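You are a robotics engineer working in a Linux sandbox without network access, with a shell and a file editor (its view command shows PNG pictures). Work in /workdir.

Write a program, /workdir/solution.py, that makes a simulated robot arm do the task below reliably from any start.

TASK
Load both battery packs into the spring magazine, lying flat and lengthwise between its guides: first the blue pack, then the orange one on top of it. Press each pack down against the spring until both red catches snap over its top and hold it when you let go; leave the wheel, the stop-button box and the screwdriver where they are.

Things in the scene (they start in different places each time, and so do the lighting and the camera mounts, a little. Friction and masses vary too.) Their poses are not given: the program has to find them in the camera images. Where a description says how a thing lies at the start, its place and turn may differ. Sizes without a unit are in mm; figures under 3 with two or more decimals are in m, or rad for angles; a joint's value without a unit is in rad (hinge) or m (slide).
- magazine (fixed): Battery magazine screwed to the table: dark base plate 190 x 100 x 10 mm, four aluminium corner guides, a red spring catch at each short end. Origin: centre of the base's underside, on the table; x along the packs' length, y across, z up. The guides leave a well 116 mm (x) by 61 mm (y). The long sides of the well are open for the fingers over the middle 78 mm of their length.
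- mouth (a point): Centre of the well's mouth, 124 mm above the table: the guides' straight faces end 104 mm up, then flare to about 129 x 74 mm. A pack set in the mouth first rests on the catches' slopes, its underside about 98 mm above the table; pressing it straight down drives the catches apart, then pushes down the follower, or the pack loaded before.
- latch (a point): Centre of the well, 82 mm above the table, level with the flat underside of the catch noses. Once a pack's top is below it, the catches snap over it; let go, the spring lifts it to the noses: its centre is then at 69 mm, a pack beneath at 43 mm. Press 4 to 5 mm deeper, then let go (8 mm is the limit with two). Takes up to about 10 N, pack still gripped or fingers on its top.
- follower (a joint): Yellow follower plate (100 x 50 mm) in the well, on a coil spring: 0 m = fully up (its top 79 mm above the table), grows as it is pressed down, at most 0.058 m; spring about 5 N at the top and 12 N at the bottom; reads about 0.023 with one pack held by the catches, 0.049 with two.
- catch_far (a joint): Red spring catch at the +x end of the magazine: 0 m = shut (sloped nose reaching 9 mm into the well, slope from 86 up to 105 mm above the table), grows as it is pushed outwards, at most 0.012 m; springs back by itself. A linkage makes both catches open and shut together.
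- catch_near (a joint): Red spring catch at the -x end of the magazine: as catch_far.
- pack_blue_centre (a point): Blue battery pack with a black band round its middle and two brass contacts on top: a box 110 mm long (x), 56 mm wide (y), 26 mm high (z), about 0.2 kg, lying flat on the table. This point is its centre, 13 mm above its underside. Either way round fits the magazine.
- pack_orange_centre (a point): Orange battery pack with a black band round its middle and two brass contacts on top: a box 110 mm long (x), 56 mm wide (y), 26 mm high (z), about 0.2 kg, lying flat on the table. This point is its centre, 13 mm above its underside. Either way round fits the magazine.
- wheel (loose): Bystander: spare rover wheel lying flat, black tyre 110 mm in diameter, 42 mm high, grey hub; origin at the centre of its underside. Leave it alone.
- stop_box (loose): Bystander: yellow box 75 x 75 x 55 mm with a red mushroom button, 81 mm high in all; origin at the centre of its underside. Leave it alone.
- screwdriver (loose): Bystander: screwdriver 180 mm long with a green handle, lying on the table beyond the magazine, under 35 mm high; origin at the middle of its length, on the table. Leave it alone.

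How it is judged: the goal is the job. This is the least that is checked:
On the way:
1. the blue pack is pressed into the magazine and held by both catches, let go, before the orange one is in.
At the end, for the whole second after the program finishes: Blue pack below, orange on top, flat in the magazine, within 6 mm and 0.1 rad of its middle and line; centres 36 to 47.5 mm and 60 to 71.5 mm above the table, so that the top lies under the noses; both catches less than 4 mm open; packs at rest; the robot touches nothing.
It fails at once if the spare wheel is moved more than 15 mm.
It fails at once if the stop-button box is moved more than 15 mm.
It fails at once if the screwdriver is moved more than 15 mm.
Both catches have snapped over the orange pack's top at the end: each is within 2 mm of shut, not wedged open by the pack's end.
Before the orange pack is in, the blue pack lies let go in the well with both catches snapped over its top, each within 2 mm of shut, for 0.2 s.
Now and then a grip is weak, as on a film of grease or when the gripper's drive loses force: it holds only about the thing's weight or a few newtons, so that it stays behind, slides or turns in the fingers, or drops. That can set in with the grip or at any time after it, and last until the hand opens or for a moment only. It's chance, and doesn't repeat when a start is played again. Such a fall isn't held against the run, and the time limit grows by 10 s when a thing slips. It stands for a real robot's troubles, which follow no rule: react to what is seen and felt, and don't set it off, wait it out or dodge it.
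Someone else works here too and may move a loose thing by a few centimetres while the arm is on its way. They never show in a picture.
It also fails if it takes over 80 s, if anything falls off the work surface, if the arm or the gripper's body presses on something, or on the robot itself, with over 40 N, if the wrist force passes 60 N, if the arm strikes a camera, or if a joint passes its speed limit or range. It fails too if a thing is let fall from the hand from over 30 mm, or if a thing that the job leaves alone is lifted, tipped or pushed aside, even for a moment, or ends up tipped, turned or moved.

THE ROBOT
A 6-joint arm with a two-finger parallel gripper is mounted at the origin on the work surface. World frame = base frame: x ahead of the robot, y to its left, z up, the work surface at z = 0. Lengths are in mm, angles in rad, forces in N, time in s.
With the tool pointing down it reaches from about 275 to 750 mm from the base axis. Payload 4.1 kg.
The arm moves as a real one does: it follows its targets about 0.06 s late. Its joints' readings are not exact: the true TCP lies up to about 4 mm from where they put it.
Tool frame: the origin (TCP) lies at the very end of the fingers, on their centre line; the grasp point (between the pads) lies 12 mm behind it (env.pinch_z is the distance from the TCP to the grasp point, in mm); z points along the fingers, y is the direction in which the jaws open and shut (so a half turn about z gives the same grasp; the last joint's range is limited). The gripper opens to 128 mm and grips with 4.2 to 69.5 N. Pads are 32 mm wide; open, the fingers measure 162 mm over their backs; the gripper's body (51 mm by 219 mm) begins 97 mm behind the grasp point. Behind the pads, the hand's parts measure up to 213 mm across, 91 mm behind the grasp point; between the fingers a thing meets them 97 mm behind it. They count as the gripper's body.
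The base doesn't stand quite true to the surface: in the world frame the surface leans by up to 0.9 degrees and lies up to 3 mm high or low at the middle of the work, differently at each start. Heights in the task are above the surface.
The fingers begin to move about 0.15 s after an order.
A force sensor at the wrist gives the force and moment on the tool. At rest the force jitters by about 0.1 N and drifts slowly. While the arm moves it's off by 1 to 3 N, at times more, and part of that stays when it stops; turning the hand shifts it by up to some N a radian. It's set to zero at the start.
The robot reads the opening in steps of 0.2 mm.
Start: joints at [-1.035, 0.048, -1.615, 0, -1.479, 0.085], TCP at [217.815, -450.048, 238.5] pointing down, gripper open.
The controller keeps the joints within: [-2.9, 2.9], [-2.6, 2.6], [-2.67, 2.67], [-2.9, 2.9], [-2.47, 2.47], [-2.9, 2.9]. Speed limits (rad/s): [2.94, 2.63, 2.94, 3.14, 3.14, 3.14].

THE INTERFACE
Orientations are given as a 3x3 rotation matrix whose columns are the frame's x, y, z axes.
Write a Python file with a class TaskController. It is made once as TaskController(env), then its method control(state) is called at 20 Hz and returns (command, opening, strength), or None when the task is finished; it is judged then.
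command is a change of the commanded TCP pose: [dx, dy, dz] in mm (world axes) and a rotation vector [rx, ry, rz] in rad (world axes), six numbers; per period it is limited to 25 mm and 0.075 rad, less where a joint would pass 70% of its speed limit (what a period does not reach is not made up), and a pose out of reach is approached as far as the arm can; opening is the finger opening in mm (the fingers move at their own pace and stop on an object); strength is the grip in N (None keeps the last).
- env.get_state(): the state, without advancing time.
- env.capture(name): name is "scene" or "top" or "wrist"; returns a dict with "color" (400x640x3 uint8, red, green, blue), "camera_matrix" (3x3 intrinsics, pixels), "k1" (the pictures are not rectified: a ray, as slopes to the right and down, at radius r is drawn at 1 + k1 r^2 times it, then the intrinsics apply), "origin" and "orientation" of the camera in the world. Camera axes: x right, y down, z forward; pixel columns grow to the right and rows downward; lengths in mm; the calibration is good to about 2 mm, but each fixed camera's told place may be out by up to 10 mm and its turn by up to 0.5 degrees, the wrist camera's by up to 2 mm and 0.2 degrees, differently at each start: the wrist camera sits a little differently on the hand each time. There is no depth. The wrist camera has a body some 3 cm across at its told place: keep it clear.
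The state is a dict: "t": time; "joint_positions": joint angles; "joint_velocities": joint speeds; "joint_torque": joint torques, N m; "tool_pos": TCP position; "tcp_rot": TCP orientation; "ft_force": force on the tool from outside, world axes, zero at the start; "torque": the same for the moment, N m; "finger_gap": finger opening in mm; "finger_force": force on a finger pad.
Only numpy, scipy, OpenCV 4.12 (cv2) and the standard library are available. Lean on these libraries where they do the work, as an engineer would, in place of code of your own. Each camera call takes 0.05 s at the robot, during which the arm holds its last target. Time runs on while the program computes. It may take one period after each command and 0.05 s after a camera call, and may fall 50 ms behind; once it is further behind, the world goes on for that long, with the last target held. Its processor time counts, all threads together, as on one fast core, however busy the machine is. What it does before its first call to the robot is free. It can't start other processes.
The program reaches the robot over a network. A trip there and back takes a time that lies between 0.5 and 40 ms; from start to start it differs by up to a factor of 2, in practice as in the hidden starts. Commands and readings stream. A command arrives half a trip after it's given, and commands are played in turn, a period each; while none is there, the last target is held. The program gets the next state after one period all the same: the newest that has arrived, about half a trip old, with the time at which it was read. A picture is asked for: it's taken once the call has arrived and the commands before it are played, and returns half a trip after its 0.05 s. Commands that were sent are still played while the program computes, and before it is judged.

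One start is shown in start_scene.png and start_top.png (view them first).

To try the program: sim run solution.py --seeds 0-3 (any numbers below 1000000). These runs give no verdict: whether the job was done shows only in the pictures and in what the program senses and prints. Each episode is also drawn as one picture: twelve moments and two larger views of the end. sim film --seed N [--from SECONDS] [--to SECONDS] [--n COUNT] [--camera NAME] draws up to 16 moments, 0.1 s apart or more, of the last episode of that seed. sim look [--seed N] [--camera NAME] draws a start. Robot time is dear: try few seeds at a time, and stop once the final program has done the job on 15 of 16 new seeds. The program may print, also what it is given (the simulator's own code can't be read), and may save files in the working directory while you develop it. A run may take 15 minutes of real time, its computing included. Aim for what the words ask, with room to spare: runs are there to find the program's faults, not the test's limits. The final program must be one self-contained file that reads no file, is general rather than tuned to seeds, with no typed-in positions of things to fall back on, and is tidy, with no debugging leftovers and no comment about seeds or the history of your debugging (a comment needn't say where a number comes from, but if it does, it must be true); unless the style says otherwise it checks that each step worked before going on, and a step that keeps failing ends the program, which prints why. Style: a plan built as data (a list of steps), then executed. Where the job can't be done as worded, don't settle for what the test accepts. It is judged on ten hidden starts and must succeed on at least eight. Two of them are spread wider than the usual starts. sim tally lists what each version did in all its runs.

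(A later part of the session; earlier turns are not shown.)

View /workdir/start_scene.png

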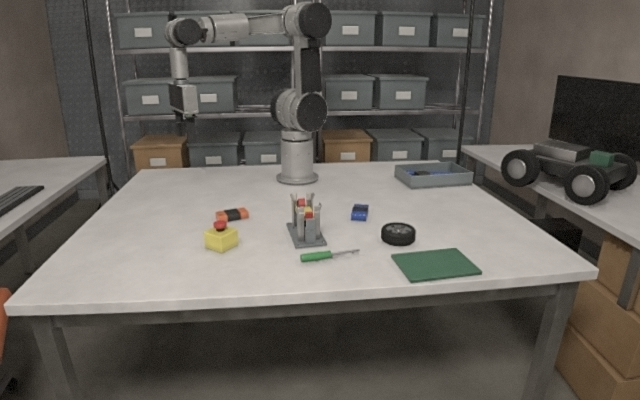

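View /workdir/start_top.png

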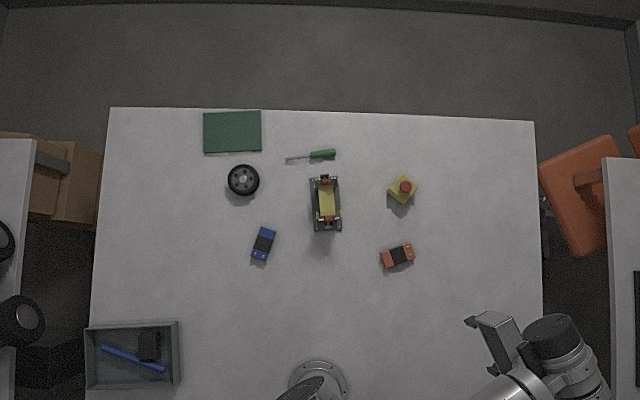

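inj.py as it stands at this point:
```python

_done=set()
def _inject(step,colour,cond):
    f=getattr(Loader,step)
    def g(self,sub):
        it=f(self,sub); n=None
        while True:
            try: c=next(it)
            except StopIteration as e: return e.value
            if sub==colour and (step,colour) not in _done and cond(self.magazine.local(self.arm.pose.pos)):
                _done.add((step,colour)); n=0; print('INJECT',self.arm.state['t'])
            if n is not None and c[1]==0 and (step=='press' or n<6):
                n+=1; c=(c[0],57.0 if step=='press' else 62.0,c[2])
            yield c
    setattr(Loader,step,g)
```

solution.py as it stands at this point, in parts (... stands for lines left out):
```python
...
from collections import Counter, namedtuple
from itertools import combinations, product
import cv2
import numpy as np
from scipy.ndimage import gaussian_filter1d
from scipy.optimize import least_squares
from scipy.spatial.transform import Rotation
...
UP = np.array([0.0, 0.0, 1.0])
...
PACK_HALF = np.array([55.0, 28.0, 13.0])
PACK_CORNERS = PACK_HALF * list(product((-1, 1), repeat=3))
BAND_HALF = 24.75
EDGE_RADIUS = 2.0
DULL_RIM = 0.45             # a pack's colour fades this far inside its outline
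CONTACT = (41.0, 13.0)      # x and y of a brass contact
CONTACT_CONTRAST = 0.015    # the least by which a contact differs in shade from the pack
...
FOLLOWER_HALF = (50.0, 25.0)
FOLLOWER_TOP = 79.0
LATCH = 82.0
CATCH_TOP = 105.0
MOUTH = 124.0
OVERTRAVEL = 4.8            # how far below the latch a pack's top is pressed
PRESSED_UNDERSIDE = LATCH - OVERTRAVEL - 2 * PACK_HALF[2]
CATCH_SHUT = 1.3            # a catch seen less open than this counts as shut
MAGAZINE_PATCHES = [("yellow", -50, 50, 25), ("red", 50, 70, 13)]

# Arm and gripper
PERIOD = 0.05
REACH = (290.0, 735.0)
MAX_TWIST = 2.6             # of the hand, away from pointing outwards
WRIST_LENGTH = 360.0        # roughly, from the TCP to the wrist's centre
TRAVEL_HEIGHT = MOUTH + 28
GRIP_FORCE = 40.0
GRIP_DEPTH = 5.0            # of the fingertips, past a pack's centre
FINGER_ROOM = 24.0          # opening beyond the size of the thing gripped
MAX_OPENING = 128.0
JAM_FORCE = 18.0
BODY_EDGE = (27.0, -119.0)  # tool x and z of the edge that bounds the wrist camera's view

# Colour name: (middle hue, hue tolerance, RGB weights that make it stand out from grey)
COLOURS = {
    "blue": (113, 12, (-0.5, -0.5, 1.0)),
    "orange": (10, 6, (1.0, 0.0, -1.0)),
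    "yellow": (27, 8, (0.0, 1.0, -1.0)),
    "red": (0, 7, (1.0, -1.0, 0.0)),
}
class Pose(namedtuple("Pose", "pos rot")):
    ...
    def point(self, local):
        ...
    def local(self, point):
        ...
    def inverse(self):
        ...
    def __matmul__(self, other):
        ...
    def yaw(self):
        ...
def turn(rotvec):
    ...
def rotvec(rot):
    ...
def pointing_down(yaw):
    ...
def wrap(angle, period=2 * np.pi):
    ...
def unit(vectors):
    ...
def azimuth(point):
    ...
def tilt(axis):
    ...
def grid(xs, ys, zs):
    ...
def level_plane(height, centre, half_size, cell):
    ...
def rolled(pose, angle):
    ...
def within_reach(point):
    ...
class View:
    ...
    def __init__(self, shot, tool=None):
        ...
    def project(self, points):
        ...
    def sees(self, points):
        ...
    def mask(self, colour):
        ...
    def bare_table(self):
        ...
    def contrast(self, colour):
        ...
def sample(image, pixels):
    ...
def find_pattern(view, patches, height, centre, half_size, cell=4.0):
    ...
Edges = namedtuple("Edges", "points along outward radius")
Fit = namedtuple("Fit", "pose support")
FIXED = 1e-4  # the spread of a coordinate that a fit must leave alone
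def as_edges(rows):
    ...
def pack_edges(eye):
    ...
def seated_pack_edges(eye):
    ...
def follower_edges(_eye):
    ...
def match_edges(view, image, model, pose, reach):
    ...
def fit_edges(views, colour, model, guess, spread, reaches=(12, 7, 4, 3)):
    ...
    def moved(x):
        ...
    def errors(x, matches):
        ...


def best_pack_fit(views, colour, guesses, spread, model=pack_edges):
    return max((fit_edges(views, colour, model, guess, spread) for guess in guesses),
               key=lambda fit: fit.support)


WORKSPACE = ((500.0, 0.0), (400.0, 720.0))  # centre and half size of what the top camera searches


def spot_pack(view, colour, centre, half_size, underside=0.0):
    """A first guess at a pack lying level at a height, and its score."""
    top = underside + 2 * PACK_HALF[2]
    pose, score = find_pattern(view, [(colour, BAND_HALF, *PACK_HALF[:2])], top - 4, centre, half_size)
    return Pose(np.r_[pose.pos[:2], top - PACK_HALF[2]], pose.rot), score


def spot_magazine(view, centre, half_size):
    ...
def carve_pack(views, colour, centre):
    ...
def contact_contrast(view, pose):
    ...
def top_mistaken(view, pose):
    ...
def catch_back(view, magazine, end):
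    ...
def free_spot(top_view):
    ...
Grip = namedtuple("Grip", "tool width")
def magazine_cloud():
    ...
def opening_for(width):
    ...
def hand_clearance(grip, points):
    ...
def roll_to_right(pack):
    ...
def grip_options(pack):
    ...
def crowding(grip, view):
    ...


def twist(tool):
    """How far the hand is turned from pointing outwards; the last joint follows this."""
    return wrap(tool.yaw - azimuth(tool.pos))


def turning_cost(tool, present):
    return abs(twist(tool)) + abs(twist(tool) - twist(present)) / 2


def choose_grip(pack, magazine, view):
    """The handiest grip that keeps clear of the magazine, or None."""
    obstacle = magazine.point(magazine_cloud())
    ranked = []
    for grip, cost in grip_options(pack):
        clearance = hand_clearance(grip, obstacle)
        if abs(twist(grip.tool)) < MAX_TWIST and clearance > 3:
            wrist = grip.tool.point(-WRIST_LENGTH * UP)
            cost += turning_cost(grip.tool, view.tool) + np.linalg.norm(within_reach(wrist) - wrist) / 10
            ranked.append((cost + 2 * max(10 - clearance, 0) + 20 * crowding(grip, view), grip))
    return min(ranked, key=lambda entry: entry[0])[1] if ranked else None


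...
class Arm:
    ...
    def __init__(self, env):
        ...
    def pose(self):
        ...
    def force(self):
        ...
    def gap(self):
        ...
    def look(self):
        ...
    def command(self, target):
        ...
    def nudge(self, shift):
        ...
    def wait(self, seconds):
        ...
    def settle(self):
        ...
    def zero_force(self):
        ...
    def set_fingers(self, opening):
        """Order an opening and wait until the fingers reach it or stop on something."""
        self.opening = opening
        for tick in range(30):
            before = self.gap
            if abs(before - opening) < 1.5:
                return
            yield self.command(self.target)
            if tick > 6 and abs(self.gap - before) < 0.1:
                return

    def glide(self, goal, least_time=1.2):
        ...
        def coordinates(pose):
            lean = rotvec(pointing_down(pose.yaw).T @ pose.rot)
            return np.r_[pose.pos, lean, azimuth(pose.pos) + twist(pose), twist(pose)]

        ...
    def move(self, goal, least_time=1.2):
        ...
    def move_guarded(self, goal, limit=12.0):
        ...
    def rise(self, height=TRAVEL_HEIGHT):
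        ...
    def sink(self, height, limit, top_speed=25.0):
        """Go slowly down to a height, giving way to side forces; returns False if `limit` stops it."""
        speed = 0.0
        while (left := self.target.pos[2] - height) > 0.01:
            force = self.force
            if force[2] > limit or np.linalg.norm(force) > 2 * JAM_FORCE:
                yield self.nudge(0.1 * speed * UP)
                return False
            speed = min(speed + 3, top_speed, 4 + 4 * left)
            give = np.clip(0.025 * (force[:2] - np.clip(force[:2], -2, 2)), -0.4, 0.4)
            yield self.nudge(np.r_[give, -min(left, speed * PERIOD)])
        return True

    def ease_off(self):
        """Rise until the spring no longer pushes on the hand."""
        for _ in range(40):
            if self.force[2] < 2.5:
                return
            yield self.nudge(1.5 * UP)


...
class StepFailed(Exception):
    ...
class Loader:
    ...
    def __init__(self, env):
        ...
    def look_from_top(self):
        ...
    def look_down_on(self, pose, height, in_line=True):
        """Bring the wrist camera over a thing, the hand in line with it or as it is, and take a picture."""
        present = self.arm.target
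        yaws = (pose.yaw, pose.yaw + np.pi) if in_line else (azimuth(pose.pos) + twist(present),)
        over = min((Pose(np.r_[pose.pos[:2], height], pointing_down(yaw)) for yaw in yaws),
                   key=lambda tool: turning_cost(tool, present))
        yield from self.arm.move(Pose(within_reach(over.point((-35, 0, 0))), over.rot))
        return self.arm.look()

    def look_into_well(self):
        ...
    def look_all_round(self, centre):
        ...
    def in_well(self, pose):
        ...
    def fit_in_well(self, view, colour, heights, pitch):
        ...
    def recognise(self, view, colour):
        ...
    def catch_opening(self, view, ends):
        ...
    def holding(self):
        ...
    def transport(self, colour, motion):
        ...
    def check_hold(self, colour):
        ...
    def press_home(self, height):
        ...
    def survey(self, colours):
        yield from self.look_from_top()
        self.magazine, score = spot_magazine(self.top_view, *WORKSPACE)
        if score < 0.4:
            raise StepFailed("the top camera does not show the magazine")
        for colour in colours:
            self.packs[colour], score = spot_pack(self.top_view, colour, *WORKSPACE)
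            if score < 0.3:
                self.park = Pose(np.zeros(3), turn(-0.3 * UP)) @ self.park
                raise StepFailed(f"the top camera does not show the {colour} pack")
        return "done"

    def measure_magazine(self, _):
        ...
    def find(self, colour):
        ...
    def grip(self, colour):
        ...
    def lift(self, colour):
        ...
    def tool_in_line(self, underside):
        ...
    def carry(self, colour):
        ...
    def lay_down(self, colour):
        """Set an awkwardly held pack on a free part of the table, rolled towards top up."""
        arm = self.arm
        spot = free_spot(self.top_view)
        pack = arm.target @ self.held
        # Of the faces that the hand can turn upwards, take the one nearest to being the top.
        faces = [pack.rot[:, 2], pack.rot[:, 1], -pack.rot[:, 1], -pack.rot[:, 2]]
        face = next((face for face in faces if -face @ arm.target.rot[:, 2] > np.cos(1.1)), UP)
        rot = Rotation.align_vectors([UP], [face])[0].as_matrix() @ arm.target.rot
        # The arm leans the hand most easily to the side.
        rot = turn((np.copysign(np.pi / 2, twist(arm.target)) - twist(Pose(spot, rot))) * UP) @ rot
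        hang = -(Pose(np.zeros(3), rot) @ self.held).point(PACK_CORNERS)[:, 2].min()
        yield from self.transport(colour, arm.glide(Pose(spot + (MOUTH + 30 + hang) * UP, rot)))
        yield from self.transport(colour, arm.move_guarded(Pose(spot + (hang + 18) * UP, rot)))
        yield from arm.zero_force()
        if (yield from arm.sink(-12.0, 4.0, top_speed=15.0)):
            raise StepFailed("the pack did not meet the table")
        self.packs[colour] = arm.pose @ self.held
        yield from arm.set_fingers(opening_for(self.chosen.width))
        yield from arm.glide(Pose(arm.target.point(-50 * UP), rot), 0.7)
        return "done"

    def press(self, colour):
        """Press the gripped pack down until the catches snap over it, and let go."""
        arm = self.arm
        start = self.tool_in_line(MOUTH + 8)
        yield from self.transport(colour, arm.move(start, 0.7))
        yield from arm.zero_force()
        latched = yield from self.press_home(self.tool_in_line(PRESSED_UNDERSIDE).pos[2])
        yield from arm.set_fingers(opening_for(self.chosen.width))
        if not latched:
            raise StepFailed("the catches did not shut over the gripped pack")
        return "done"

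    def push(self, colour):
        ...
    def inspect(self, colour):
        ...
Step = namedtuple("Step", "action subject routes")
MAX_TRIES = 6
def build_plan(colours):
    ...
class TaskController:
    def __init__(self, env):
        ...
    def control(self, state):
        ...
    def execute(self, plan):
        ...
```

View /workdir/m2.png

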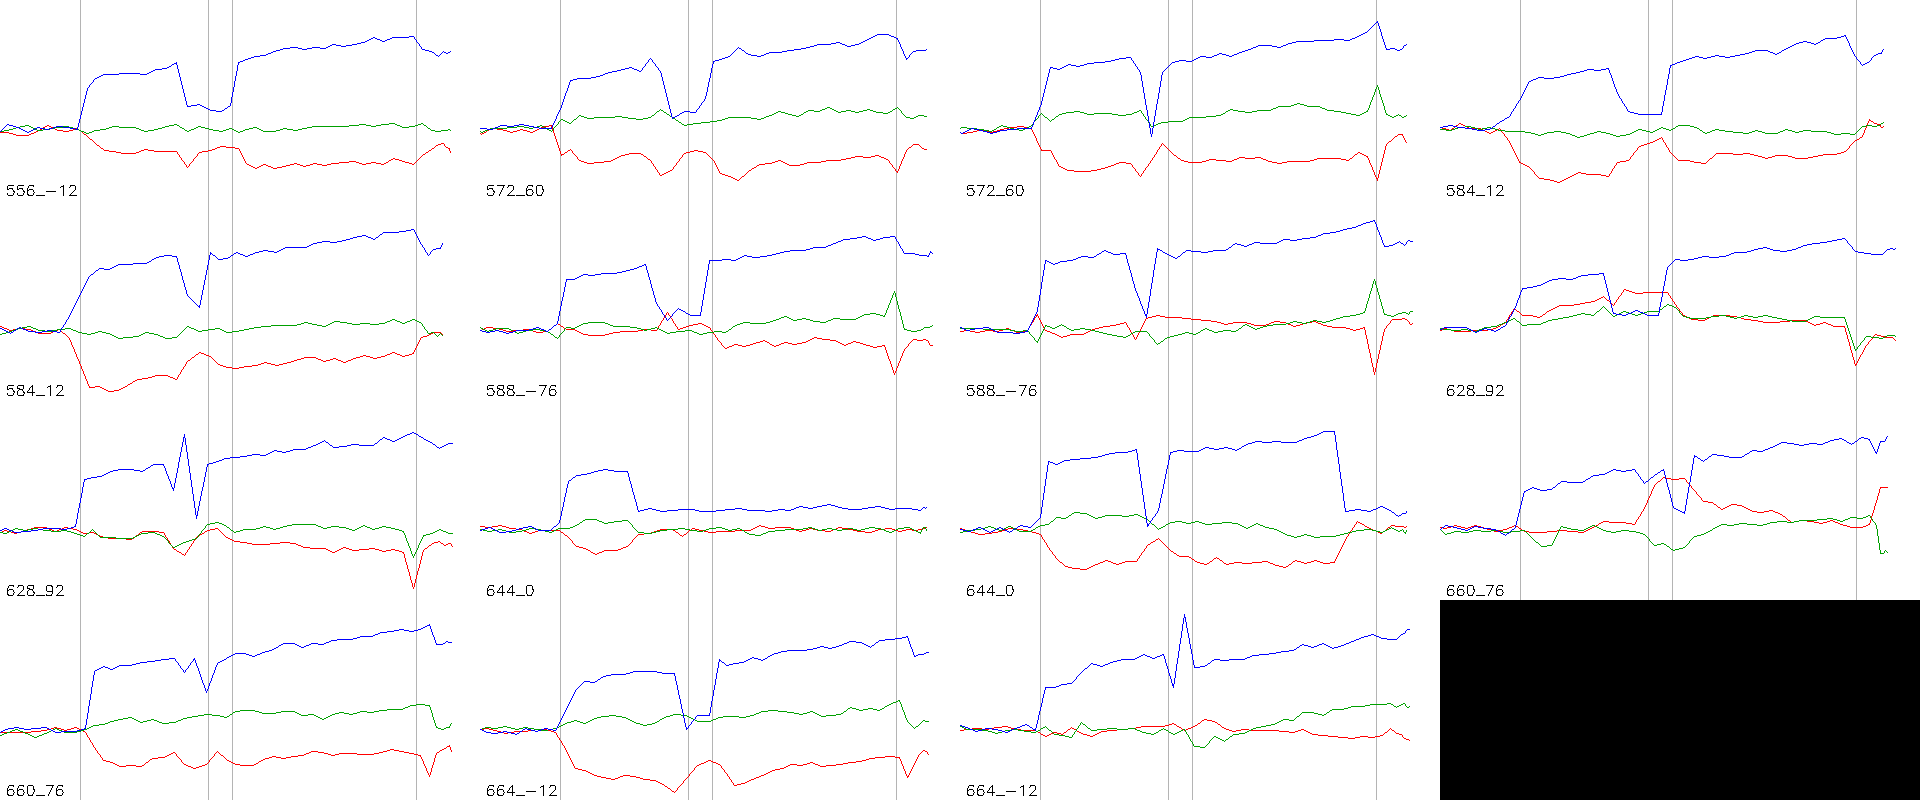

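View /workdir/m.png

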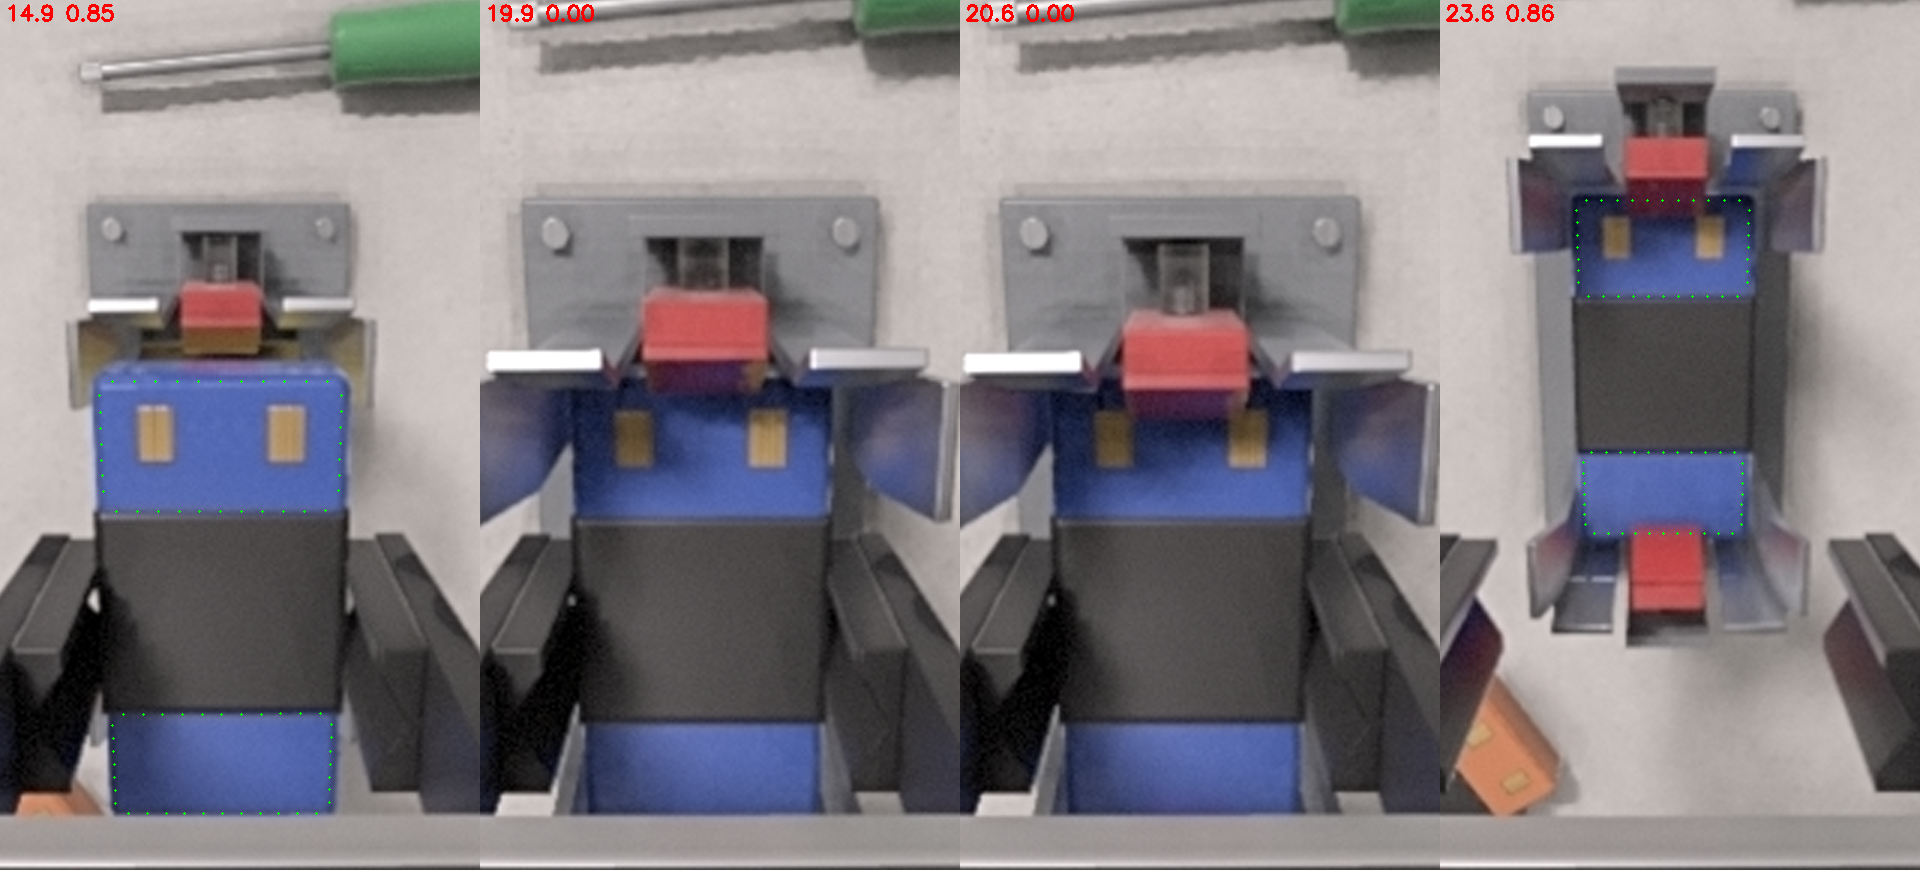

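```bash
cd /workdir; python3 - <<'E'
s=open('solution.py').read()
def rep(a,b):
    global s
    assert a in s,a
    s=s.replace(a,b)
rep('''def turning_cost(tool, present):
    return abs(twist(tool)) + abs(twist(tool) - twist(present)) / 2
''','''def heading(tool):
    """The hand's yaw, unwrapped so that it never jumps within the last joint's range."""
    return azimuth(tool.pos) + twist(tool)


def turning_cost(tool, present, magazine):
    """The angle that the hand turns through to get to a pose and on to the magazine."""
    if abs(twist(tool)) > MAX_TWIST:
        return np.inf
    return abs(heading(tool) - heading(present)) + abs(heading(tool) - magazine.yaw)
''')
rep('''        if abs(twist(grip.tool)) < MAX_TWIST and clearance > 3:
''','''        cost += turning_cost(grip.tool, view.tool, magazine)
        if np.isfinite(cost) and clearance > 3:
''')
rep("cost += turning_cost(grip.tool, view.tool) + np","cost += np")
rep("turning_cost(tool, present))","turning_cost(tool, present, self.magazine))")
rep("azimuth(pose.pos) + twist(pose), twist(pose)]","heading(pose), twist(pose)]")
rep('''        """Go slowly down to a height, giving way to side forces; returns False if `limit` stops it."""
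        speed = 0.0
''','''        """Go slowly down to a height, giving way to side forces.

        Returns False if it stops early because the force passes `limit` or the fingers lose what they hold.
        """
        speed, gap = 0.0, self.gap
''')
rep("> 2 * JAM_FORCE:","> 2 * JAM_FORCE or self.gap < gap - 3:")
rep("4 + 4 * left","5 + 1.5 * left")
rep("JAM_FORCE = 18.0","JAM_FORCE = 17.0")
rep("yield self.nudge(1.5 * UP)","yield self.nudge(UP)")
rep("for _ in range(40):","for _ in range(50):")
rep('''                self.park = Pose(np.zeros(3), turn(-0.3 * UP)) @ self.park
''','''                # The arm may be in the way: swing it further aside for the next picture.
                self.park = Pose(np.zeros(3), turn(-0.2 * UP)) @ self.park
''')
rep('''        sx''' if False else '''        yield from arm.set_fingers(opening_for(self.chosen.width))
        if not latched:''','''        yield from arm.set_fingers(opening_for(self.chosen.width))
        if not latched:''')
rep('''            if abs(before - opening) < 1.5:''','''            if abs(before - opening) < 1.5:''')
open('solution.py','w').write(s)
E
awk 'length>120' solution.py; wc -l solution.py; sed -n '/^class Loader/,/^# -.* the plan/p' solution.py; sim run solution.py --seeds 100-105
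```

```text
963 solution.py
class Loader:
    """The steps of the job, and what is known about the scene.

    Each step is a generator of commands that returns its outcome or raises StepFailed.
    """

    def __init__(self, env):
        self.arm = Arm(env)
        self.park = self.arm.pose
        self.top_view = None
        self.magazine = None
        self.shut_catches = {}  # end: where its catch's outer edge is when shut
        self.packs = {}         # colour: last known pose
        self.fallen = set()     # packs that may have turned over
        self.chosen = None      # the grip to take, or taken
        self.held = None        # the gripped pack's pose in the tool frame

    # ---- looking

    def look_from_top(self):
        if np.linalg.norm(self.arm.target.pos - self.park.pos) > 1:
            yield from self.arm.move(self.park)
        self.top_view = View(self.arm.env.capture("top"))

    def look_down_on(self, pose, height, in_line=True):
        """Bring the wrist camera over a thing, the hand in line with it or as it is, and take a picture."""
        present = self.arm.target
        yaws = (pose.yaw, pose.yaw + np.pi) if in_line else (azimuth(pose.pos) + twist(present),)
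        over = min((Pose(np.r_[pose.pos[:2], height], pointing_down(yaw)) for yaw in yaws),
                   key=lambda tool: turning_cost(tool, present, self.magazine))
        yield from self.arm.move(Pose(within_reach(over.point((-35, 0, 0))), over.rot))
        return self.arm.look()

    def look_into_well(self):
        tool = Pose(self.magazine.point((-40, 0, TRAVEL_HEIGHT)), pointing_down(self.magazine.yaw))
        if np.linalg.norm(tool.pos - self.arm.target.pos) > 1:
            yield from self.arm.move(tool, 1.0)
        return self.arm.look()

    def look_all_round(self, centre):
        """Three pictures of a place from well apart."""
        rot = pointing_down(azimuth(centre))
        views = []
        for offset in ((-90, -110, 0), (-90, 110, 0), (-10, 0, 0)):
            yield from self.arm.move(Pose(within_reach(np.r_[centre[:2], TRAVEL_HEIGHT + 60] + rot @ offset), rot))
            views.append(self.arm.look())
        return views

    def in_well(self, pose):
        """Whether a pack sits in the well or its mouth well enough to be pushed home."""
        seat = self.magazine.inverse() @ pose
        return np.abs(seat.pos[:2]).max() < 9 and abs(wrap(seat.yaw, np.pi)) < 0.15 and tilt(seat.rot[:, 2]) < 0.25

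    def fit_in_well(self, view, colour, heights, pitch):
        guesses = [Pose(self.magazine.point(height * UP), self.magazine.rot) for height in heights]
        fit = best_pack_fit([view], colour, guesses, (4, 4, 8, pitch / 3, pitch, 0.05), seated_pack_edges)
        return fit.pose if fit.support > 0.55 and self.in_well(fit.pose) else None

    def recognise(self, view, colour):
        """From one picture: a pack's pose or None, and whether that is exact or just a guess."""
        last = self.packs[colour]
        guess, score = spot_pack(view, colour, last.pos, (280, 280))
        for start in (guess, last):
            if start.pos[2] < 45:
                fit = fit_edges([view], colour, pack_edges, start, (8, 8, 8, FIXED, FIXED, 0.1))
                if fit.support > 0.8:
                    return fit.pose, True
        perched, perched_score = spot_pack(view, colour, self.magazine.pos, (150, 150), underside=LATCH + 10)
        if perched_score > 0.35:
            seated = self.fit_in_well(view, colour, (69, 92, 114), 0.08)
            if seated is not None:
                return seated, True
        if max(score, perched_score) < 0.2:
            return None, False
        return (perched if perched_score > score else guess), False

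    def catch_opening(self, view, ends):
        return np.mean([catch_back(view, self.magazine, end) - self.shut_catches[end] for end in ends])

    # ---- holding

    def holding(self):
        return self.arm.gap > PACK_HALF[2] * 1.5

    def transport(self, colour, motion):
        """Run a motion with a pack in the hand, keeping track of where it was last held."""
        for command in motion:
            yield command
            if self.arm.gap > self.chosen.width - 3:
                self.packs[colour] = self.arm.pose @ self.held
        if not self.holding():
            self.fallen.add(colour)
            raise StepFailed("the pack slipped out of the fingers")

    def check_hold(self, colour):
        """Measure the pack in the hand; the outcome says whether it can be loaded as it is held."""
        if self.chosen.width != 2 * PACK_HALF[1]:
            return "awkward"
        view = self.arm.look()
        before = view.tool @ self.held
        fit = fit_edges([view], colour, pack_edges, before, (8, 3, 8, FIXED, 0.1, 0.02))
        if fit.support < 0.7:
            guesses = [before @ Pose(-5 * UP, turn((0, pitch, 0))) for pitch in (0, -0.35, 0.35, -0.8, 0.8)]
            fit = best_pack_fit([view], colour, guesses, (12, 3, 12, FIXED, 0.2, 0.02))
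        elif np.linalg.norm(rotvec(before.rot.T @ fit.pose.rot)) < 0.05:
            fit = fit_edges([view], colour, pack_edges, Pose(fit.pose.pos, before.rot),
                            (8, 3, 8, FIXED, FIXED, 0.02), reaches=(4, 3))
        if fit.support < 0.55:
            return "awkward"
        self.held = view.tool.inverse() @ fit.pose
        depth = -self.held.inverse().pos[2]
        if not (-9 < depth < 11 and tilt(self.held.rot[:, 2]) < 0.4):
            return "awkward"
        cloud = magazine_cloud()
        guides = self.magazine.point(cloud[cloud[:, 2] > LATCH])
        room = min(hand_clearance(Grip(self.tool_in_line(underside), self.chosen.width - FINGER_ROOM), guides)
                   for underside in (CATCH_TOP, PRESSED_UNDERSIDE))
        return "done" if room > 4 else "awkward"

    def press_home(self, height):
        """Go down to `height`, or a little further, until the catches are seen shut."""
        for extra in (0.0, 1.5, 3.0):
            free = yield from self.arm.sink(height - extra, JAM_FORCE)
            yield from self.arm.wait(0.3)
            deep = self.arm.pose.pos[2] < height + OVERTRAVEL
            if deep and abs(self.catch_opening(self.arm.look(), (1,))) < CATCH_SHUT:
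                return True
            if not free or self.arm.force[2] < 4:  # jammed, or not bearing on the spring
                break
        yield from self.arm.ease_off()
        return False

    # ---- steps

    def survey(self, colours):
        yield from self.look_from_top()
        self.magazine, score = spot_magazine(self.top_view, *WORKSPACE)
        if score < 0.4:
            raise StepFailed("the top camera does not show the magazine")
        for colour in colours:
            self.packs[colour], score = spot_pack(self.top_view, colour, *WORKSPACE)
            if score < 0.3:
                # The arm may be in the way: swing it further aside for the next picture.
                self.park = Pose(np.zeros(3), turn(-0.2 * UP)) @ self.park
                raise StepFailed(f"the top camera does not show the {colour} pack")
        return "done"

    def measure_magazine(self, _):
        self.arm.opening = opening_for(2 * PACK_HALF[1])
        spread = (10, 10, 10, FIXED, FIXED, 0.2)
        high = yield from self.look_down_on(self.magazine, TRAVEL_HEIGHT + 45)
        guess, _ = spot_magazine(high, self.magazine.pos, (140, 140))
        outwards = azimuth(guess.pos)
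        guess = Pose(guess.pos, turn((outwards + wrap(guess.yaw - outwards, np.pi)) * UP))
        fit = fit_edges([high], "yellow", follower_edges, guess, spread)
        if fit.support < 0.7:
            raise StepFailed("the wrist camera does not show the follower clearly")
        self.magazine = fit.pose
        low = yield from self.look_into_well()
        self.magazine, support = fit_edges([high, low], "yellow", follower_edges, fit.pose, spread, reaches=(4, 3))
        if support < 0.7:
            raise StepFailed("two pictures of the follower do not agree")
        self.shut_catches = {end: catch_back(low, self.magazine, end) for end in (-1, 1)}
        return "done"

    def find(self, colour):
        """Locate the pack with the wrist camera and choose how to take it."""
        self.arm.opening = max(self.arm.opening, opening_for(2 * PACK_HALF[1]))
        fallen = colour in self.fallen
        yield from self.arm.rise()
        view = yield from self.look_down_on(self.packs[colour], TRAVEL_HEIGHT + 40 * fallen, in_line=not fallen)
        pose, exact = self.recognise(view, colour)
        if exact and np.linalg.norm((pose.pos - self.packs[colour].pos)[:2]) > 80:
            self.packs[colour] = pose
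            view = yield from self.look_down_on(pose, TRAVEL_HEIGHT)
            pose, exact = self.recognise(view, colour)
        if pose is None:
            yield from self.look_from_top()
            guess, score = spot_pack(self.top_view, colour, *WORKSPACE)
            self.packs[colour] = guess if score > 0.3 else self.magazine
            raise StepFailed("the pack is not where it was last seen")
        if not exact:
            self.packs[colour] = pose
            views = yield from self.look_all_round(pose.pos)
            pose, support = carve_pack(views, colour, pose.pos)
            view = views[-1]
            if support < 0.4:
                raise StepFailed("the pack's outline cannot be made out")
        if tilt(pose.rot[:, 2]) < 1.0:
            pose = pose if pose.rot[2, 2] > 0 else rolled(pose, np.pi)
            if fallen and top_mistaken(view, pose):
                pose = rolled(pose, np.pi)
        self.packs[colour] = pose
        if self.in_well(pose):
            return "in well"
        self.chosen = choose_grip(pose, self.magazine, view)
        if self.chosen is None:
            raise StepFailed("no grip on the pack keeps the hand clear of the magazine")
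        return "done"

    def grip(self, colour):
        """Come down round the pack, looking again on the way in case it was moved, and close."""
        arm, pack = self.arm, self.packs[colour]
        tool, width = self.chosen
        on_pack = pack.inverse() @ tool
        standoff = Pose((tool.local(pack.point(PACK_CORNERS))[:, 2].min() - 18) * UP, np.eye(3))
        hover = tool @ standoff
        arm.opening = opening_for(width)
        turning = np.linalg.norm(rotvec(tool.rot @ arm.target.rot.T)) > 0.4
        if turning or hand_clearance(self.chosen, self.magazine.point(magazine_cloud())) < 25:
            yield from arm.glide(Pose(np.r_[hover.pos[:2], max(hover.pos[2], arm.target.pos[2])], tool.rot), 0.8)
        plain = tilt(tool.rot[:, 2]) < 0.1 and tilt(pack.rot[:, 2]) < 0.1 and width == 2 * PACK_HALF[1]
        for goal, allowed in ((standoff, 12.0), (Pose(np.zeros(3), np.eye(3)), 7.0)):
            if not (yield from arm.move_guarded(pack @ on_pack @ goal)):
                raise StepFailed("the hand met something on the way down")
            view = arm.look()
            seen, support = fit_edges([view], colour, pack_edges, pack, (6, 6, 3, FIXED, FIXED, 0.1))
            if support < (0.6 if plain else 0.25) or np.linalg.norm(seen.pos - pack.pos) > allowed:
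                raise StepFailed("the pack is no longer where it was measured")
            if goal is standoff and tilt(pack.rot[:, 2]) >= 1.0 and top_mistaken(view, seen):
                self.packs[colour] = rolled(pack, np.pi)
                raise StepFailed("the pack lies on its side with its top facing the other way")
            if plain:
                pack = self.packs[colour] = seen
        yield from arm.set_fingers(0.0)
        if abs(arm.gap - width) > 3:
            yield from arm.set_fingers(opening_for(width))
            raise StepFailed("the fingers did not close on the pack")
        self.held = Pose(arm.pose.local(pack.pos), on_pack.rot.T)
        return "done"

    def lift(self, colour):
        tool = self.arm.target
        lowest = (tool @ self.held).point(PACK_CORNERS)[:, 2].min()
        climb = max(self.magazine.pos[2] + MOUTH + 20 - lowest, 10)
        yield from self.transport(colour, self.arm.move(Pose(tool.pos + climb * UP, tool.rot), 1.3))
        return self.check_hold(colour)

    def tool_in_line(self, underside):
        """The tool pose that holds the pack in line with the well, its underside at a height."""
        rot = turn(self.magazine.yaw * UP)
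        if self.held.rot[0, 0] < 0:
            rot = rot @ turn(np.pi * UP)
        return Pose(self.magazine.point((underside + PACK_HALF[2]) * UP), rot) @ self.held.inverse()

    def carry(self, colour):
        yield from self.transport(colour, self.arm.move(self.tool_in_line(MOUTH + 16), 1.4))
        return self.check_hold(colour)

    def lay_down(self, colour):
        """Set an awkwardly held pack on a free part of the table, rolled towards top up."""
        arm = self.arm
        spot = free_spot(self.top_view)
        pack = arm.target @ self.held
        # Of the faces that the hand can turn upwards, take the one nearest to being the top.
        faces = [pack.rot[:, 2], pack.rot[:, 1], -pack.rot[:, 1], -pack.rot[:, 2]]
        face = next((face for face in faces if -face @ arm.target.rot[:, 2] > np.cos(1.1)), UP)
        rot = Rotation.align_vectors([UP], [face])[0].as_matrix() @ arm.target.rot
        # The arm leans the hand most easily to the side.
        rot = turn((np.copysign(np.pi / 2, twist(arm.target)) - twist(Pose(spot, rot))) * UP) @ rot
        hang = -(Pose(np.zeros(3), rot) @ self.held).point(PACK_CORNERS)[:, 2].min()
        yield from self.transport(colour, arm.glide(Pose(spot + (MOUTH + 30 + hang) * UP, rot)))
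        yield from self.transport(colour, arm.move_guarded(Pose(spot + (hang + 18) * UP, rot)))
        yield from arm.zero_force()
        if (yield from arm.sink(-12.0, 4.0, top_speed=15.0)):
            raise StepFailed("the pack did not meet the table")
        self.packs[colour] = arm.pose @ self.held
        yield from arm.set_fingers(opening_for(self.chosen.width))
        yield from arm.glide(Pose(arm.target.point(-50 * UP), rot), 0.7)
        return "done"

    def press(self, colour):
        """Press the gripped pack down until the catches snap over it, and let go."""
        arm = self.arm
        start = self.tool_in_line(MOUTH + 8)
        yield from self.transport(colour, arm.move(start, 0.7))
        yield from arm.zero_force()
        latched = yield from self.press_home(self.tool_in_line(PRESSED_UNDERSIDE).pos[2])
        yield from arm.set_fingers(opening_for(self.chosen.width))
        if not latched:
            raise StepFailed("the catches did not shut over the gripped pack")
        return "done"

    def push(self, colour):
        """Press a pack that lies in the well home, with the shut fingers on its top."""
        arm = self.arm
        rot = pointing_down(self.magazine.yaw)
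        top = self.magazine.local(self.packs[colour].pos)[2] + PACK_HALF[2]
        arm.opening = 0.0
        yield from arm.move(Pose(self.magazine.point((max(top, MOUTH) + 14) * UP), rot))
        yield from arm.zero_force()
        if not (yield from self.press_home(self.magazine.pos[2] + LATCH - OVERTRAVEL)):
            raise StepFailed("the catches did not shut over the pushed pack")
        return "done"

    def inspect(self, colour):
        """With the hand clear, check that the pack lies under both catches and that they are shut."""
        yield from self.arm.rise()
        self.arm.opening = opening_for(2 * PACK_HALF[1])
        view = yield from self.look_into_well()
        seated = LATCH - PACK_HALF[2]
        pose = self.fit_in_well(view, colour, (seated,), FIXED)
        if pose is None or abs(self.magazine.local(pose.pos)[2] - seated) > 6:
            raise StepFailed("the pack does not lie under the catches")
        if abs(self.catch_opening(view, (-1, 1))) > CATCH_SHUT:
            raise StepFailed("the catches are not shut")
        return "done"


# ---------------------------------------------------------------- the plan
seed 100: ran (39.86 s, 0.22 s of it while the program computed)
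  peaks (forces smoothed over 0.04 s; joint_speed as a share of its limit): {'wrist_N': 8.6, 'joint_speed': 0.45}
  printed:
    Both packs are loaded and the catches are shut.
seed 101: ran (42.03 s, 0.21 s of it while the program computed)
  peaks (forces smoothed over 0.04 s; joint_speed as a share of its limit): {'wrist_N': 8.53, 'joint_speed': 0.51}
  printed:
    Both packs are loaded and the catches are shut.
seed 102: ran (45.79 s, 0.21 s of it while the program computed)
  peaks (forces smoothed over 0.04 s; joint_speed as a share of its limit): {'wrist_N': 11.29, 'joint_speed': 0.43}; upsets: ['pack_blue was moved 26 mm at 4.3 s']
  printed:
    34.2 s: press orange failed: the catches did not shut over the gripped pack.
    Both packs are loaded and the catches are shut.
seed 103: ran (42.73 s, 0.15 s of it while the program computed)
  peaks (forces smoothed over 0.04 s; joint_speed as a share of its limit): {'wrist_N': 9.35, 'joint_speed': 0.35}; upsets: ['pack_blue was moved 18 mm at 4.7 s']
  printed:
    Both packs are loaded and the catches are shut.
seed 104: ran (41.44 s, 0.23 s of it while the program computed)
  peaks (forces smoothed over 0.04 s; joint_speed as a share of its limit): {'wrist_N': 9.88, 'joint_speed': 0.5}
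  printed:
    Both packs are loaded and the catches are shut.
seed 105: ran (65.62 s, 0.35 s of it while the program computed)
  peaks (forces smoothed over 0.04 s; joint_speed as a share of its limit): {'wrist_N': 39.15, 'joint_speed': 0.37}; upsets: ['pack_blue was moved 29 mm at 5.6 s']
  printed:
    11.6 s: lift blue failed: the pack slipped out of the fingers.
    Both packs are loaded and the catches are shut.
seed 100 drawn, picture: /workdir/pics/film_17_100.png
seed 101 drawn, picture: /workdir/pics/film_17_101.png
seed 102 drawn, picture: /workdir/pics/film_17_102.png
seed 103 drawn, picture: /workdir/pics/film_17_103.png
seed 104 drawn, picture: /workdir/pics/film_17_104.png
seed 105 drawn, picture: /workdir/pics/film_17_105.png
6 run
```

```bash
cd /workdir; sim film --seed 105 --from 9 --to 39 --n 16 --camera wrist; cp "$(ls -t pics/* | head -1)" m.png
```

View /workdir/m.png

View /workdir/pics/film_17_105.png

```text
picture: /workdir/pics/part_0_105.png
```

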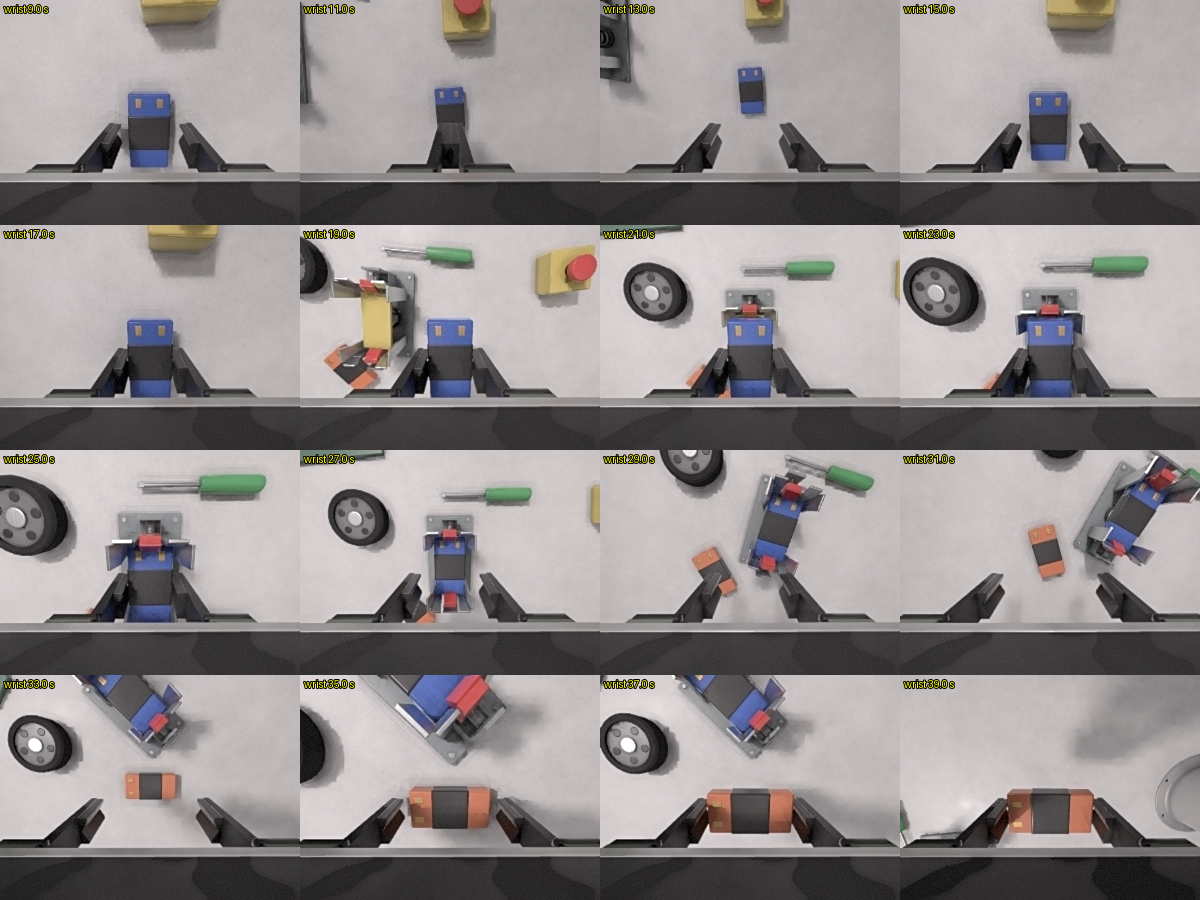

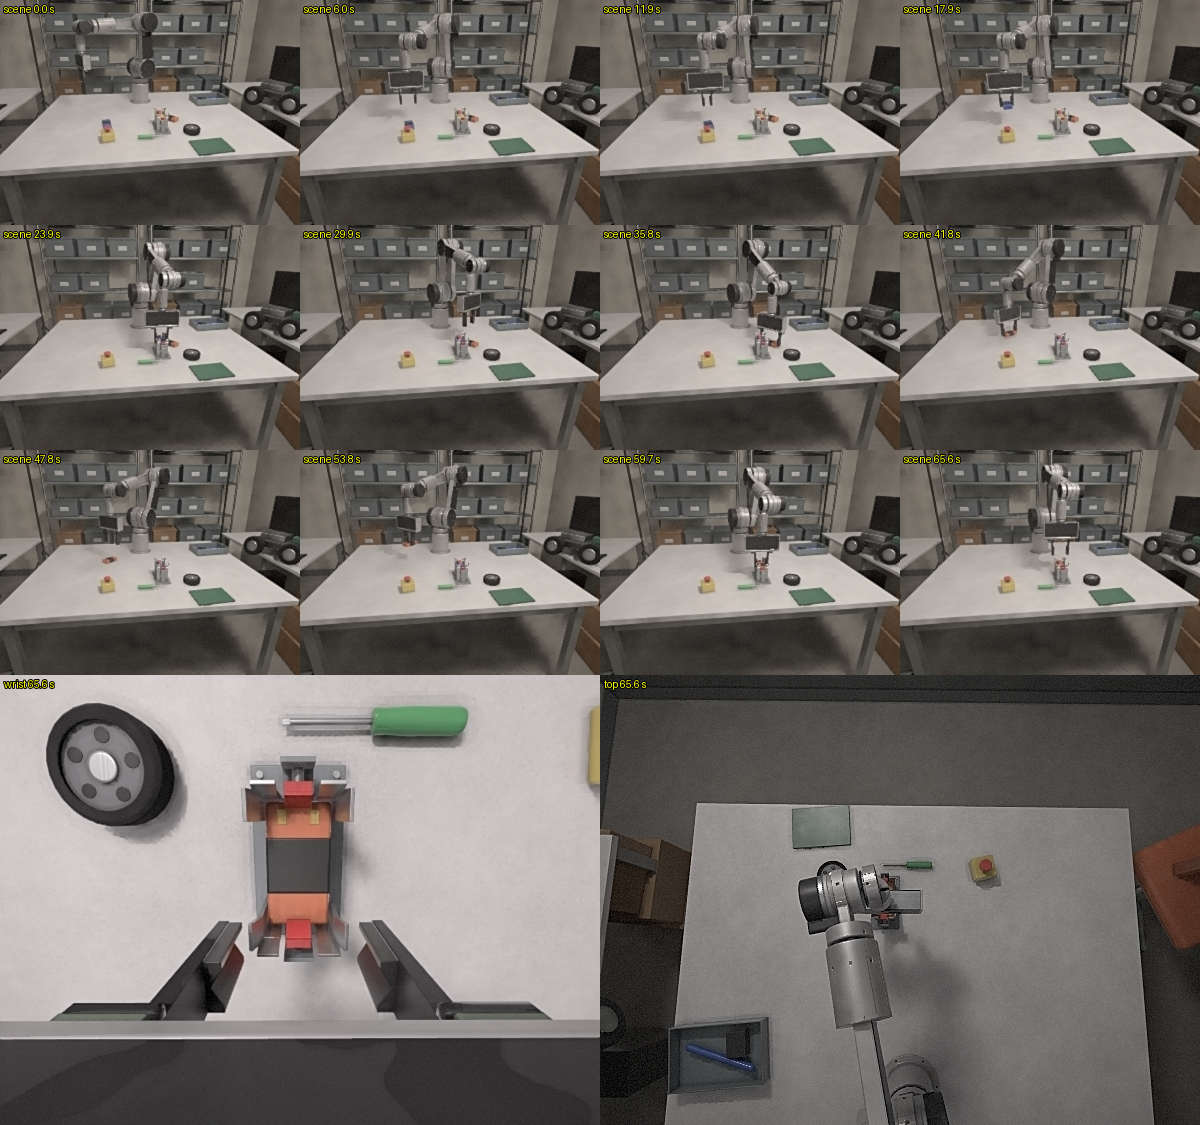

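```bash
cd /workdir; python3 - <<'E'
s=open('solution.py').read()
def rep(a,b):
    global s
    assert a in s,a
    s=s.replace(a,b)
rep("yield self.nudge(0.1 * speed * UP)","yield self.nudge((self.pose.pos[2] + 1 - self.target.pos[2]) * UP)")
rep("top_speed=15.0","top_speed=8.0")
rep("(hang + 18)","(hang + 16)")
rep('''        """Set an awkwardly held pack on a free part of the table, rolled towards top up."""
''','''        """Set an awkwardly held pack on a free part of the table, rolled towards top up."""
        print(f"{self.arm.state['t']:.1f} s: setting the {colour} pack down to grip it afresh.")
''')
rep('''    def holding(self):
        return self.arm.gap > PACK_HALF[2] * 1.5

''','')
rep("if not self.holding():","if self.arm.gap < 1.5 * PACK_HALF[2]:")
i=s.index("    def tool_in_line"); j=s.index("    def carry"); blk=s[i:j]; s=s[:i]+s[j:]
rep("    def check_hold",blk+"    def check_hold")
rep('''    def survey(self, colours):
''','''    def survey(self, colours):
        """Find the magazine and the packs roughly, with the top camera."""
''')
rep('''    def measure_magazine(self, _):
''','''    def measure_magazine(self, _):
        """Fit the follower in two wrist pictures, and note how the shut catches look."""
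''')
rep('''    def lift(self, colour):
''','''    def lift(self, colour):
        """Raise the pack until it clears the guides."""
''')
rep('''    def carry(self, colour):
''','''    def carry(self, colour):
        """Bring the pack over the mouth of the well."""
''')
rep('''WORKSPACE = ((500.0, 0.0), (400.0, 720.0))  # centre and half size of what the top camera searches


''','')
rep("REACH = (290.0, 735.0)\n","REACH = (290.0, 735.0)\nWORKSPACE = ((500.0, 0.0), (400.0, 720.0))  # centre and half size of what the top camera searches\n")
open('solution.py','w').write(s)
E
cat >> dbg.py <<'E'
_ct=TaskController.control
def _cc(self,st):
    if abs(st['ft_force'][2])>11: print('F',round(st['t'],2),st['ft_force'],st['tool_pos'])
    return _ct(self,st)
TaskController.control=_cc
E
cat solution.py dbg.py > dev.py; sim run dev.py --seeds 105
(cat solution.py dbg.py; sed "s/step=='press' or n<6/n<5/; s/57.0 if/62.0 if/" inj.py; echo "_inject('press','orange',lambda p:p[2]<136);_inject('carry','blue',lambda p:np.hypot(*p[:2])<150)")>devA.py; sim run devA.py --seeds 8
```

```text
seed 105: ran (59.23 s, 0.27 s of it while the program computed)
  peaks (forces smoothed over 0.04 s; joint_speed as a share of its limit): {'wrist_N': 14.56, 'joint_speed': 0.38}; upsets: ['pack_blue was moved 29 mm at 5.6 s']
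  printed:
    id 620_100
    0.0 survey done  sup  pat0.86 pat0.80 pat0.86
    4.5 measure_magazine done [613.3  90.7   2.4] -0.00 [68.  68.3] sup 1.00 1.00 pat0.89
    6.6 find done [ 554.9 -256.1   14.8] z[-0. -0.  1.] w56.0 appr[ 0. -0. -1.] clr 194 crowd 0.00 contacts 0.261 sup 1.00 pat0.87
    10.1 grip done [-0.2  0.  -5.6] tilt 0.000 sup 1.00 0.98
    11.6 lift done [ 0.   1.7 -5.5] tilt 0.000 sup 0.90 0.95
    13.6 carry done [-0.   1.6 -5.5] tilt 0.000 sup 0.95 0.92
    19.4 press done  sup  sink True touch 44.8 maxF [2.8 0.7 9. ] end [-1.7 -0.3  7.6] catch 0.4
    21.9 inspect done [ 0.1  0.  67.8] sup 0.86 catch 0.0
    23.6 find done [480.  185.   15.4] z[-0. -0.  1.] w110.0 appr[ 0.  0. -1.] clr 57 crowd 0.00 contacts 0.072 sup 1.00 pat0.92
    29.6 grip done [-0.  -0.1 -5.1] tilt 0.000 sup 0.99 1.00
    31.1 lift awkward [-0.  -0.1 -5.1] tilt 0.000 sup 
    31.1 s: setting the orange pack down to grip it afresh.
    F 36.87 [ 4.9  0.8 18.8] [ 255.  -270.    13.1]
    37.9 lay_down done  sup  sink False touch 25.3 maxF [ 1.5  4.7 21.2] end [ 1.5  4.7 21.2]
    41.8 find done [ 255.2 -269.2   17.7] z[-0.  0.  1.] w56.0 appr[ 0.  0. -1.] clr 314 crowd 0.00 contacts 0.073 sup 1.00 pat0.90
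    45.4 grip done [-0.4  0.1 -5.1] tilt 0.000 sup 1.00 1.00
    47.0 lift done [-0.4  1.5 -4.7] tilt 0.000 sup 1.00 1.00
    49.6 carry done [-0.4  1.7 -4.6] tilt 0.000 sup 0.84 0.84
    55.4 press done  sup  sink True touch 44.7 maxF [ 5.1  0.8 10.6] end [-1.1 -0.2  9. ] catch 0.3
    57.9 inspect done [-0.8  0.1 65.8] sup 0.95 catch 0.0
    Both packs are loaded and the catches are shut.
seed 105 drawn, picture: /workdir/pics/film_18_105.png
1 run
seed 8: stopped at 80.00 s: out of time (80.0 s, 0.91 s of it while the program computed)
  peaks (forces smoothed over 0.04 s; joint_speed as a share of its limit): {'wrist_N': 7.43, 'joint_speed': 0.69}; upsets: ['pack_blue was moved 16 mm at 5.0 s']
  printed:
    id 636_-56
    0.0 survey done  sup  pat0.87 pat0.79 pat0.84
    4.0 measure_magazine done [638.9 -48.4  -0.8] 0.28 [68.7 67.9] sup 1.00 1.00 pat0.89
    6.0 find done [436.6 251.1  12.2] z[0. 0. 1.] w56.0 appr[ 0. -0. -1.] clr 197 crowd 0.00 contacts 0.265 sup 1.00 pat0.88
    9.8 grip done [ 0.2  0.2 -5.5] tilt 0.000 sup 1.00 1.00
    11.4 lift done [ 0.1 -0.3 -5.4] tilt 0.000 sup 1.00 1.00
    INJECT 12.45
    13.8 s: carry blue failed: the pack slipped out of the fingers.
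    20.2 find done [522.9  60.8  13.7] z[ 0.1 -0.1 -1. ] w110.0 appr[-0.1  0.5 -0.9] clr 10 crowd 0.00 contacts 0.007 sup 0.62 0.09 0.10 0.10 0.59 0.69 0.57 0.69 0.66 0.72 pat0.76 pat0.40
    26.8 grip done [ 0.  -0.   1.6] tilt 0.622 sup 0.79 0.81
    28.3 lift awkward [ 0.  -0.   1.6] tilt 0.622 sup 
    28.3 s: setting the blue pack down to grip it afresh.
    36.8 lay_down done  sup  sink False touch 38.5 maxF [0.5 2.1 9.8] end [0.1 2.1 9.8]
    46.2 find done [368.2 -67.9  26. ] z[-0.2 -1.   0. ] w110.0 appr[ 0.2  0.7 -0.7] clr 101 crowd 0.00 contacts 0.002 sup 0.22 0.78 0.26 0.75 0.52 0.74 0.63 0.77 pat0.61 pat0.00
    52.7 grip done [ 0. -0.  3.] tilt 0.782 sup 0.92 0.81
    54.3 lift awkward [ 0. -0.  3.] tilt 0.782 sup 
    54.3 s: setting the blue pack down to grip it afresh.
    63.3 lay_down done  sup  sink False touch 22.9 maxF [0.4 1.7 6.7] end [0.1 1.7 6.7]
    66.6 find done [369.1 -72.   13.2] z[ 0. -0.  1.] w56.0 appr[ 0.  0. -1.] clr 106 crowd 0.00 contacts 0.241 sup 1.00 pat0.85
    72.5 grip done [-0.2  0.  -5.1] tilt 0.000 sup 0.99 0.90
    74.1 lift done [-0.4 -0.4 -4.6] tilt 0.000 sup 1.00 1.00
    76.1 carry done [-0.3 -0.4 -4.9] tilt 0.000 sup 0.92 0.92
seed 8 drawn, picture: /workdir/pics/film_19_8.png
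1 run
```

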